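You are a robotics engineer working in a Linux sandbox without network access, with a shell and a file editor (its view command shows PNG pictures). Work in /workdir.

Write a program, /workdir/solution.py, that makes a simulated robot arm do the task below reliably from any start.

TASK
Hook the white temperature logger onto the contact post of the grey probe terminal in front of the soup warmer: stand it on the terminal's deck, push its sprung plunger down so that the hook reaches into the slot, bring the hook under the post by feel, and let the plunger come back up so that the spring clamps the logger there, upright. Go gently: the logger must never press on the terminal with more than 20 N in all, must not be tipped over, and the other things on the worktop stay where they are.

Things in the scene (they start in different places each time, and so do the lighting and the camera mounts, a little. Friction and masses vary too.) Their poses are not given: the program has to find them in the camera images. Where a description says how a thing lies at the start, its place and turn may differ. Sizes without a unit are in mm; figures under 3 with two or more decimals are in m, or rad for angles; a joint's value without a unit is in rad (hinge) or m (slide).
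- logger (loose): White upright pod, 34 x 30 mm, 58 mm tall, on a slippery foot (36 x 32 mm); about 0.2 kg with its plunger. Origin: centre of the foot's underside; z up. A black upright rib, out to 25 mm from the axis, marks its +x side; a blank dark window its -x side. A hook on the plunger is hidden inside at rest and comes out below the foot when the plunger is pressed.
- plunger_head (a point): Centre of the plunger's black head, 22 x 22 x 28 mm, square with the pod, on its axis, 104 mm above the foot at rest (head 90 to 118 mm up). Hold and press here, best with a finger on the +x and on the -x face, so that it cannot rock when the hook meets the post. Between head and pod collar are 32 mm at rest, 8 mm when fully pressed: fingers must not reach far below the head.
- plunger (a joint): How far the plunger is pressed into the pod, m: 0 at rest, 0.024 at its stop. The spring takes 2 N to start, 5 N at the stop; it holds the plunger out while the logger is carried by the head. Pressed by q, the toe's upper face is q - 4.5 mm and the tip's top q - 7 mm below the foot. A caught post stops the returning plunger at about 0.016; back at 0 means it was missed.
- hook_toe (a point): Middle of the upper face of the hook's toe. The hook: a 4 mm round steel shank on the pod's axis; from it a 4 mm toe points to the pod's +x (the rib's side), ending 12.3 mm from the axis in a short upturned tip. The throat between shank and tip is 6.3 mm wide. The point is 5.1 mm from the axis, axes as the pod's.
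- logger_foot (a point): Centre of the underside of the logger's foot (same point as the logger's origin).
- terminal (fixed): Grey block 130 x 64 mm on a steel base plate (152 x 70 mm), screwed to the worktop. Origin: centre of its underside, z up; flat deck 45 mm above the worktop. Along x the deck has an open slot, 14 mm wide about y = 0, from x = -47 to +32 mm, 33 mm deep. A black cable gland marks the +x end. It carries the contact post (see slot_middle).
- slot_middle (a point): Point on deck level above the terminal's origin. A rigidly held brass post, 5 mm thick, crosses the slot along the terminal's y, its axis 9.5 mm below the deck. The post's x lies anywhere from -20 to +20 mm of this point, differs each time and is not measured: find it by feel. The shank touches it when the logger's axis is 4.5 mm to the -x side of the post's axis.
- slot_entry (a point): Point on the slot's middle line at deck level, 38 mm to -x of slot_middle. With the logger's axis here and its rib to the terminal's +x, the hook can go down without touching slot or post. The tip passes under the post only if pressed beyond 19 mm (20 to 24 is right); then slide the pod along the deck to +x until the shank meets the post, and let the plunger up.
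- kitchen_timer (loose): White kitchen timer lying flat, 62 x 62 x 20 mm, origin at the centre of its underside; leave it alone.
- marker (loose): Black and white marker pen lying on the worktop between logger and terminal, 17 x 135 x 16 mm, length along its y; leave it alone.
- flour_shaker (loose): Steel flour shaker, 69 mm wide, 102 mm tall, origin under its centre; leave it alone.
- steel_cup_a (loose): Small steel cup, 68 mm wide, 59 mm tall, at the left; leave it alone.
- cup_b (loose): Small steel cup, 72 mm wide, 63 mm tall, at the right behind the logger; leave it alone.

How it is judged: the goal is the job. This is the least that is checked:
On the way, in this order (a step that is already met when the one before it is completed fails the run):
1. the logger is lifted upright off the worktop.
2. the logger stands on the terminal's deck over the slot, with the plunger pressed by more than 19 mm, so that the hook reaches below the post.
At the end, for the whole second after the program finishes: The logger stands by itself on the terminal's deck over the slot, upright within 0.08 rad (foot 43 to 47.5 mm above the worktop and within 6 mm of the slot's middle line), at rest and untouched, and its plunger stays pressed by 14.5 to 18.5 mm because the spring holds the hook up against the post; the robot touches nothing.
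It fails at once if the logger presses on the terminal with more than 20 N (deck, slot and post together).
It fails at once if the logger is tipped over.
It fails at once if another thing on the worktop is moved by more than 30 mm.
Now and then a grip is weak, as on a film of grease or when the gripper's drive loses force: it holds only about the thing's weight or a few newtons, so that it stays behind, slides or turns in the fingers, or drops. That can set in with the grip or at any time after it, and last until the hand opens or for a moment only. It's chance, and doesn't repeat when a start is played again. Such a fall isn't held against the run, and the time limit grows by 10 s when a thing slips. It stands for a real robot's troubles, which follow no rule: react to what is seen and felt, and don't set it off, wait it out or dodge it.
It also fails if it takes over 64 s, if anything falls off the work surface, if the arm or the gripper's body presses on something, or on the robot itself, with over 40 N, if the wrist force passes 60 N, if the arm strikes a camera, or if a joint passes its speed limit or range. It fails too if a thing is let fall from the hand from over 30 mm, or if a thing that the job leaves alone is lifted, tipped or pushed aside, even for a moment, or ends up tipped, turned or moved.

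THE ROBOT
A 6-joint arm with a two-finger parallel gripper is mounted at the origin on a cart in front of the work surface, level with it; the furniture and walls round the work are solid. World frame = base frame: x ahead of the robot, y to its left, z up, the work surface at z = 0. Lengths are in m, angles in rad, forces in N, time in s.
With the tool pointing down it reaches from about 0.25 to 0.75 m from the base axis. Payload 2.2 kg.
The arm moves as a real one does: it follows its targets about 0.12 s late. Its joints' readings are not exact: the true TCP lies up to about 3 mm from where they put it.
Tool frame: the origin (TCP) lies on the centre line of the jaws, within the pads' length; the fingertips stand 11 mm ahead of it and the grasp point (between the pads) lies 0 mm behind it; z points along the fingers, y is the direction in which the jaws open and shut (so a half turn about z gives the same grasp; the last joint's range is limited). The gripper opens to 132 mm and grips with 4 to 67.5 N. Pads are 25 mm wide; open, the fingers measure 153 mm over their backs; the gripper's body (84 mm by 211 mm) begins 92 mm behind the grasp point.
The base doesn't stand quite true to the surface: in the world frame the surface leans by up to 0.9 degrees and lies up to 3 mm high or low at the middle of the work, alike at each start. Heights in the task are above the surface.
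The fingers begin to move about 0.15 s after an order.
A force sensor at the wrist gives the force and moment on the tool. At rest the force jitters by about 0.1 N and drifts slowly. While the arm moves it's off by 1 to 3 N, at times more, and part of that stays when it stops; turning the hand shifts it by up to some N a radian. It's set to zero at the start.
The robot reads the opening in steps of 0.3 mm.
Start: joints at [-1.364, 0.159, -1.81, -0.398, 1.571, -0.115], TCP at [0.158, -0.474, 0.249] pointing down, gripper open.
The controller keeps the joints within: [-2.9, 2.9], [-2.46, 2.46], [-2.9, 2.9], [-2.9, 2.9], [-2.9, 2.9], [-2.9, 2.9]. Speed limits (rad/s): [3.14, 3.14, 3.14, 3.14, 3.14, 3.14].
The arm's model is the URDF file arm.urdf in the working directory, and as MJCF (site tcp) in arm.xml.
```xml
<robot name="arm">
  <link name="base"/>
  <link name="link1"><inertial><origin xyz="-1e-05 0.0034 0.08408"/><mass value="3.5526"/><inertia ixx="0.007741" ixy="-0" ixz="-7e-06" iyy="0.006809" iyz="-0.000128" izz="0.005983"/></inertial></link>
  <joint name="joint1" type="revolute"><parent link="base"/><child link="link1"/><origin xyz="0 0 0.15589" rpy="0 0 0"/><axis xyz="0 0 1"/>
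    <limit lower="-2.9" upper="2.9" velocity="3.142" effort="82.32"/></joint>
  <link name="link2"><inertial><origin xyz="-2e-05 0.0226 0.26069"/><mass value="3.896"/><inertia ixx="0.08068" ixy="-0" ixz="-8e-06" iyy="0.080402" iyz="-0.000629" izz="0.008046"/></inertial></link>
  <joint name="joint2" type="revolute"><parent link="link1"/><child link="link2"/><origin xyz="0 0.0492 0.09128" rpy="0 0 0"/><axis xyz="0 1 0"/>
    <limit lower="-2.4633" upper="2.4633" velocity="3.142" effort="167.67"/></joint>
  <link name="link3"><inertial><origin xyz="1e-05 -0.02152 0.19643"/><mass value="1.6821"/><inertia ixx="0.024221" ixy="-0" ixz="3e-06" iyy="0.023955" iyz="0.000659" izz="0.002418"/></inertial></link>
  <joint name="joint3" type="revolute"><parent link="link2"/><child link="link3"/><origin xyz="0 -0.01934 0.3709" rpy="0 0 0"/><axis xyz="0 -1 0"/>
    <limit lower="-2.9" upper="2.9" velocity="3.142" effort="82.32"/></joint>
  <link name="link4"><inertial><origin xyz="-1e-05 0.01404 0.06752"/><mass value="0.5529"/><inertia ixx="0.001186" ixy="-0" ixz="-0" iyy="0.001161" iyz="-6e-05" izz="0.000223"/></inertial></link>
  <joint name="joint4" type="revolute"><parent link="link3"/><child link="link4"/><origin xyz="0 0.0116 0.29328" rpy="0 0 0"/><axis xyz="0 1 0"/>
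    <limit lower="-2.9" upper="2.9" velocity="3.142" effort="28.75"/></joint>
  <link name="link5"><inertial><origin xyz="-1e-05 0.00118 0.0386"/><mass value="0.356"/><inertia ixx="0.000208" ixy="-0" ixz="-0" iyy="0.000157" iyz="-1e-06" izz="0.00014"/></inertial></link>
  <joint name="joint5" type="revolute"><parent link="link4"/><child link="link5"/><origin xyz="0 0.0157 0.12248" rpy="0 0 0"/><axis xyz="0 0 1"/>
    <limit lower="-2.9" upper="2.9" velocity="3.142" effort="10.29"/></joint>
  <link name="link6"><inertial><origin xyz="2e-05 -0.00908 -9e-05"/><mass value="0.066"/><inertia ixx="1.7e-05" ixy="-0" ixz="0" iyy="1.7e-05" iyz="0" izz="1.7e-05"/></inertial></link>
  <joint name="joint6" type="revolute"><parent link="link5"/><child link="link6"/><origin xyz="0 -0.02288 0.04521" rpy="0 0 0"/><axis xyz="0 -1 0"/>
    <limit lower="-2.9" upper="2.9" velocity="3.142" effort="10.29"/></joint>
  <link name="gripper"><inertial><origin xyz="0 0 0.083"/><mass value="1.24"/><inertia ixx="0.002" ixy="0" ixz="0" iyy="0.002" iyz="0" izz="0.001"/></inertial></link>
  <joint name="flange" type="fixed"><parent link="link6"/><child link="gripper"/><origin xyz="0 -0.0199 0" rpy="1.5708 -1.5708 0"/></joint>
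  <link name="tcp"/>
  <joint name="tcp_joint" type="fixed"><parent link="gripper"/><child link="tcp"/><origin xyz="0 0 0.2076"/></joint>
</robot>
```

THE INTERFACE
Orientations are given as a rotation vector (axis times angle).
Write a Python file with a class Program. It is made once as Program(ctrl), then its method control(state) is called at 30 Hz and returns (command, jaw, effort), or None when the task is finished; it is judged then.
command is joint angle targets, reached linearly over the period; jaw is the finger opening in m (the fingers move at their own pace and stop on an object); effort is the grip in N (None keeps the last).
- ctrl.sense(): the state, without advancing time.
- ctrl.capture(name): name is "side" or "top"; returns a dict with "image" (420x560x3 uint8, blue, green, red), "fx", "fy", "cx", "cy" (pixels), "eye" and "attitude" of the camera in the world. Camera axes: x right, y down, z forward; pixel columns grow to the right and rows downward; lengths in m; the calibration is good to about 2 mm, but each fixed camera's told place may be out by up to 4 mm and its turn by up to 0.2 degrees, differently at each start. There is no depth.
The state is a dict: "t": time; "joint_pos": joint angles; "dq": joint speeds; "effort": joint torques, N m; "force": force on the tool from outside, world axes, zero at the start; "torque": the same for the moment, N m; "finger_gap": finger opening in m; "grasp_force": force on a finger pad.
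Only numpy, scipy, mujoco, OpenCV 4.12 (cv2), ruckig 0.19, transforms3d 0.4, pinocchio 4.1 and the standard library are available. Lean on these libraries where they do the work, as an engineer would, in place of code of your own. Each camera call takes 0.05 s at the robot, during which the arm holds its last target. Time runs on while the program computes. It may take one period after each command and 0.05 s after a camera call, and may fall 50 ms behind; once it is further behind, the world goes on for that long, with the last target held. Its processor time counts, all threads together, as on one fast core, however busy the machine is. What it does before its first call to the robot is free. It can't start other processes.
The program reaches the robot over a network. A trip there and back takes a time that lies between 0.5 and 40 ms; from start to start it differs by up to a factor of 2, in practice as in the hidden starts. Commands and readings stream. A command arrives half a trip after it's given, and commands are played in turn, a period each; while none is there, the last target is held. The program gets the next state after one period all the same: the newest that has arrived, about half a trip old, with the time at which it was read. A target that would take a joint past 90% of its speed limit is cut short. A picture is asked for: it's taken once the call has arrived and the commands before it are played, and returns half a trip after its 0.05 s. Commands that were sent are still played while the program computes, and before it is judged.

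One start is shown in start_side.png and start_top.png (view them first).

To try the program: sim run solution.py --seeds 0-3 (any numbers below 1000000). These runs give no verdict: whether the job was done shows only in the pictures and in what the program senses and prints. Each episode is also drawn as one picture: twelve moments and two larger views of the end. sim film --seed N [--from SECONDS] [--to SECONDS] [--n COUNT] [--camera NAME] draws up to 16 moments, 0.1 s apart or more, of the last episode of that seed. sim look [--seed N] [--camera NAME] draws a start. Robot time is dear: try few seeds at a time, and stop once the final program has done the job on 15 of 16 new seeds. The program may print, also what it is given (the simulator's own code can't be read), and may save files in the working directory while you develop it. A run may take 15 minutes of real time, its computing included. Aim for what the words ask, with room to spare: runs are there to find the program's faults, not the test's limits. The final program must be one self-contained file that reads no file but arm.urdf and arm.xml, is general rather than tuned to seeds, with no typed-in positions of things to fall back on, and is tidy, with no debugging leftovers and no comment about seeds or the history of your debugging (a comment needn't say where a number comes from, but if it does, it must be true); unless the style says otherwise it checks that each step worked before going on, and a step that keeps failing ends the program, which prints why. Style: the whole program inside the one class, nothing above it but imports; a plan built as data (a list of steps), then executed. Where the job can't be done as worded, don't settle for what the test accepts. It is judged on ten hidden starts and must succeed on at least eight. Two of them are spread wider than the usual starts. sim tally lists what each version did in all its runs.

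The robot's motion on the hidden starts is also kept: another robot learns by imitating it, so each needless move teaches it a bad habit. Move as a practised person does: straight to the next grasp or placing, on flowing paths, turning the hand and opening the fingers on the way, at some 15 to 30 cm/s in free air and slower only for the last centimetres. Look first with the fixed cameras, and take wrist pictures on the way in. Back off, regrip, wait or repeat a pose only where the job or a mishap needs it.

View /workdir/start_side.png

View /workdir/start_top.png

```bash
cd /workdir; ls -la; cat arm.xml; sim --help; sim run --help; sim look --help; sim film --help; nproc; python -V
```

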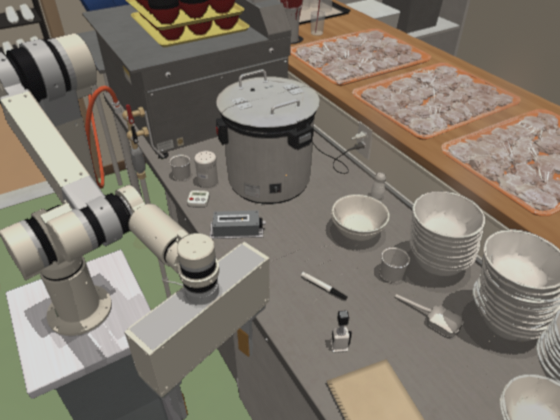

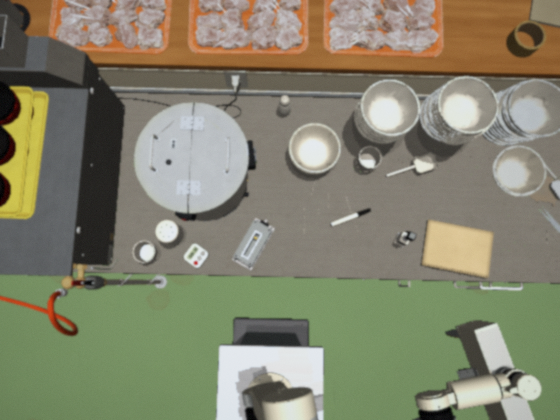

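```text
total 652
drwxr-xr-x  3 agent agent   4096 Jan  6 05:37 .
drwxr-xr-x 23 root  root    4096 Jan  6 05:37 ..
-rw-r--r--  1 agent agent   3021 Jan  1  1970 arm.urdf
-rw-r--r--  1 agent agent   2059 Jan  1  1970 arm.xml
drwxr-xr-x  2 agent agent   4096 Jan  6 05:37 pics
-rw-r--r--  1 agent agent 304071 Jan  1  1970 start_side.png
-rw-r--r--  1 agent agent 336921 Jan  1  1970 start_top.png
<mujoco model="arm">
  <compiler angle="radian" eulerseq="XYZ"/>
  <worldbody>
    <body name="link1" pos="0 0 0.15589" euler="0 0 0">
      <joint name="joint1" axis="0 0 1" range="-2.9 2.9" armature="1.7"/>
      <inertial pos="-1e-05 0.0034 0.08408" mass="3.5526" fullinertia="0.007741 0.006809 0.005983 -0 -7e-06 -0.000128"/>
      <body name="link2" pos="0 0.0492 0.09128" euler="0 0 0">
        <joint name="joint2" axis="0 1 0" range="-2.4633 2.4633" armature="4.17"/>
        <inertial pos="-2e-05 0.0226 0.26069" mass="3.896" fullinertia="0.08068 0.080402 0.008046 -0 -8e-06 -0.000629"/>
        <body name="link3" pos="0 -0.01934 0.3709" euler="0 0 0">
          <joint name="joint3" axis="0 -1 0" range="-2.9 2.9" armature="1.51"/>
          <inertial pos="1e-05 -0.02152 0.19643" mass="1.6821" fullinertia="0.024221 0.023955 0.002418 -0 3e-06 0.000659"/>
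          <body name="link4" pos="0 0.0116 0.29328" euler="0 0 0">
            <joint name="joint4" axis="0 1 0" range="-2.9 2.9" armature="0.213"/>
            <inertial pos="-1e-05 0.01404 0.06752" mass="0.5529" fullinertia="0.001186 0.001161 0.000223 -0 -0 -6e-05"/>
            <body name="link5" pos="0 0.0157 0.12248" euler="0 0 0">
              <joint name="joint5" axis="0 0 1" range="-2.9 2.9" armature="0.0499"/>
              <inertial pos="-1e-05 0.00118 0.0386" mass="0.356" fullinertia="0.000208 0.000157 0.00014 -0 -0 -1e-06"/>
              <body name="link6" pos="0 -0.02288 0.04521" euler="0 0 0">
                <joint name="joint6" axis="0 -1 0" range="-2.9 2.9" armature="0.04"/>
                <inertial pos="2e-05 -0.00908 -9e-05" mass="0.066" fullinertia="1.7e-05 1.7e-05 1.7e-05 -0 0 0"/>
                <body name="gripper" pos="0 -0.0199 0" euler="1.5708 -1.5708 0">
                  <inertial pos="0 0 0.083" mass="1.24" diaginertia="0.002 0.002 0.001"/>
                  <site name="tcp" pos="0 0 0.2076"/>
                </body>
              </body>
            </body>
          </body>
        </body>
      </body>
    </body>
  </worldbody>
</mujoco>usage: sim [-h] {run,look,film,tally} ...

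positional arguments:
  {run,look,film,tally}

options:
  -h, --help            show this help message and exit
usage: sim run [-h] [--seeds SEEDS] [--film] program

positional arguments:
  program

options:
  -h, --help     show this help message and exit
  --seeds SEEDS
  --film
usage: sim look [-h] [--seed SEED] [--camera CAMERA]

options:
  -h, --help       show this help message and exit
  --seed SEED
  --camera CAMERA
usage: sim film [-h] [--seed SEED] [--from START] [--to STOP] [--n N]
                [--camera CAMERA]

options:
  -h, --help       show this help message and exit
  --seed SEED
  --from START
  --to STOP
  --n N
  --camera CAMERA
4
Python 3.13.15
```

```bash
cd /workdir; mkdir -p dev data; cat > dev/grab.py <<'E'
import numpy as np, pickle, time, os
class Program:
    def __init__(s, ctrl):
        s.c=ctrl
    def control(s, st):
        d={n:s.c.capture(n) for n in ("top","side")}
        d['top2']=s.c.capture('top')
        d['st']=st
        k=len(os.listdir('/workdir/data'))
        pickle.dump(d,open('/workdir/data/g%03d_%d.pkl'%(k,time.time_ns()%100000),'wb'))
        print({n:{a:b for a,b in d[n].items() if a!='image'} for n in ('top','side')}, st)
        return None
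E
time sim run dev/grab.py --seeds 0-3; ls data pics; sim look --seed 1; sim tally
```

```text
seed 0: ran (1.51 s)
  peaks (forces smoothed over 0.04 s; joint_speed as a share of its limit): {'wrist_N': 0.18, 'joint_speed': 0.0}
  printed:
    {'top': {'fx': 438.7602352781851, 'fy': 438.7602352781851, 'cx': 272.65332888014706, 'cy': 207.61571060059242, 'eye': array([0.34554427, 0.0204709 , 1.37949711]), 'attitude': array([-2.13703634,  2.1266621 , -0.20059906])}, 'side': {'fx': 483.21225556232434, 'fy': 483.21225556232434, 'cx': 278.35421381432644, 'cy': 208.20777035129592, 'eye': array([ 0.04180955, -0.86294972,  0.94375055]), 'attitude': array([-2.20384022,  0.65079928, -0.27574053])}} {'t': 0.0, 'joint_pos': array([-1.36360959,  0.15946415, -1.81059695, -0.39712754,  1.57079583,
           -0.11460452]), 'dq': array([ 7.60335577e-05, -2.77320135e-04, -7.25123957e-04, -3.51407032e-05,
           -6.16658310e-04, -6.29369771e-04]), 'effort': array([ 1.32791681e-01, -1.56747565e+01,  1.64057749e+01, -3.02417879e+00,
            1.34561656e-03,  1.55892602e-02]), 'force': array([0., 0., 0.]), 'torque': array([-4.15078871e-05, -5.84029232e-04,  3.53285356e-04]), 'grasp_force': 0.0, 'finger_gap': 0.132354}
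seed 1: ran (1.54 s)
  peaks (forces smoothed over 0.04 s; joint_speed as a share of its limit): {'wrist_N': 0.18, 'joint_speed': 0.0}
  printed:
    {'top': {'fx': 438.7602352781851, 'fy': 438.7602352781851, 'cx': 272.65332888014706, 'cy': 207.61571060059242, 'eye': array([0.34778376, 0.00900582, 1.37667142]), 'attitude': array([-2.12763105,  2.16673716, -0.18024675])}, 'side': {'fx': 483.21225556232434, 'fy': 483.21225556232434, 'cx': 278.35421381432644, 'cy': 208.20777035129592, 'eye': array([ 0.05941856, -0.85759389,  0.96661349]), 'attitude': array([-2.24166031,  0.63695842, -0.27010689])}} {'t': 0.0, 'joint_pos': array([-1.36360762,  0.15946596, -1.8105997 , -0.3971295 ,  1.57079638,
           -0.11459931]), 'dq': array([-4.44023628e-04,  8.92839107e-05, -6.14204725e-04,  2.46554433e-04,
            8.30498505e-04,  2.68229683e-05]), 'effort': array([  0.14120017, -15.7256026 ,  16.42496601,  -3.01842041,
             0.04419342,   0.03618777]), 'force': array([0., 0., 0.]), 'torque': array([0.00676923, 0.00451256, 0.00255072]), 'grasp_force': 0.0, 'finger_gap': 0.132354}
seed 2: ran (1.53 s)
  peaks (forces smoothed over 0.04 s; joint_speed as a share of its limit): {'wrist_N': 0.18, 'joint_speed': 0.0}
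  printed:
    {'top': {'fx': 438.7602352781851, 'fy': 438.7602352781851, 'cx': 272.65332888014706, 'cy': 207.61571060059242, 'eye': array([0.33239848, 0.00261978, 1.40340566]), 'attitude': array([-2.10088301,  2.16222578, -0.18718299])}, 'side': {'fx': 483.21225556232434, 'fy': 483.21225556232434, 'cx': 278.35421381432644, 'cy': 208.20777035129592, 'eye': array([ 0.06392542, -0.86391448,  0.96137357]), 'attitude': array([-2.20229596,  0.62542694, -0.26990541])}} {'t': 0.0, 'joint_pos': array([-1.36360497,  0.15946603, -1.81059843, -0.39712772,  1.57079424,
           -0.11459773]), 'dq': array([-0.00053781, -0.00038026,  0.00050623,  0.00054919,  0.0004661 ,
           -0.00118235]), 'effort': array([ 1.32930977e-01, -1.57597819e+01,  1.64042596e+01, -3.02495178e+00,
            4.86399644e-03, -2.78516830e-02]), 'force': array([0., 0., 0.]), 'torque': array([-0.00010392,  0.00098342,  0.00074159]), 'grasp_force': 0.0, 'finger_gap': 0.132354}
seed 3: ran (1.56 s)
  peaks (forces smoothed over 0.04 s; joint_speed as a share of its limit): {'wrist_N': 0.18, 'joint_speed': 0.0}
  printed:
    {'top': {'fx': 438.7602352781851, 'fy': 438.7602352781851, 'cx': 272.65332888014706, 'cy': 207.61571060059242, 'eye': array([0.34786463, 0.00203717, 1.39869263]), 'attitude': array([-2.12497663,  2.15139582, -0.17489289])}, 'side': {'fx': 483.21225556232434, 'fy': 483.21225556232434, 'cx': 278.35421381432644, 'cy': 208.20777035129592, 'eye': array([ 0.04151882, -0.86728882,  0.95782439]), 'attitude': array([-2.22652232,  0.59162158, -0.30155364])}} {'t': 0.0, 'joint_pos': array([-1.36360688,  0.15946567, -1.8106004 , -0.39712795,  1.57079903,
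           -0.11460035]), 'dq': array([-0.00066166,  0.00033247,  0.0001103 ,  0.0006989 , -0.00013816,
           -0.00100575]), 'effort': array([ 1.00477616e-01, -1.58172066e+01,  1.63955241e+01, -2.98145007e+00,
            2.31614901e-02, -5.48130965e-03]), 'force': array([0., 0., 0.]), 'torque': array([-0.00532904,  0.00083467,  0.00406246]), 'grasp_force': 0.0, 'finger_gap': 0.132354}
4 run
data:
g000_14043.pkl
g001_38560.pkl
g002_58379.pkl
g003_18669.pkl

pics:
picture: /workdir/pics/look_1.png
version 1, dev/grab.py: 4 runs, on seeds 0-3; peak wrist force 0 N, highest fall 0 mm, largest shift of a thing to be left alone 0 mm
The program as it stands hasn't run.

real	0m7.121s
user	0m0.016s
sys	0m0.022s
```

```bash
cd /workdir; sim run dev/grab.py --seeds 4-15 | grep -c ran; ls data; cat > dev/m.py <<'E'
import pickle,glob,cv2,numpy as np
fs=sorted(glob.glob('data/g*.pkl'))
D=[pickle.load(open(f,'rb')) for f in fs]
t=[cv2.resize(d['top']['image'][130:310,130:490],None,fx=1.3,fy=1.3,interpolation=cv2.INTER_CUBIC) for d in D]
cv2.imwrite('pics/mt.png',np.vstack([np.hstack(t[i:i+4]) for i in range(0,16,4)]))
t=[cv2.resize(d['side']['image'][150:400,130:450],None,fx=1.3,fy=1.3,interpolation=cv2.INTER_CUBIC) for d in D]
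cv2.imwrite('pics/ms.png',np.vstack([np.hstack(t[i:i+4]) for i in range(0,16,4)]))
print(np.std(D[0]['top']['image'].astype(float)-D[0]['top2']['image']))
E
python dev/m.py
```

View /workdir/pics/mt.png

View /workdir/pics/ms.png

View /workdir/pics/look_1.png

```text
12
g000_14043.pkl
g001_38560.pkl
g002_58379.pkl
g003_18669.pkl
g004_10155.pkl
g005_75691.pkl
g006_70313.pkl
g007_52206.pkl
g008_71198.pkl
g009_42479.pkl
g010_33225.pkl
g011_66547.pkl
g012_30471.pkl
g013_39776.pkl
g014_36257.pkl
g015_23871.pkl
1.8764752643929379
```

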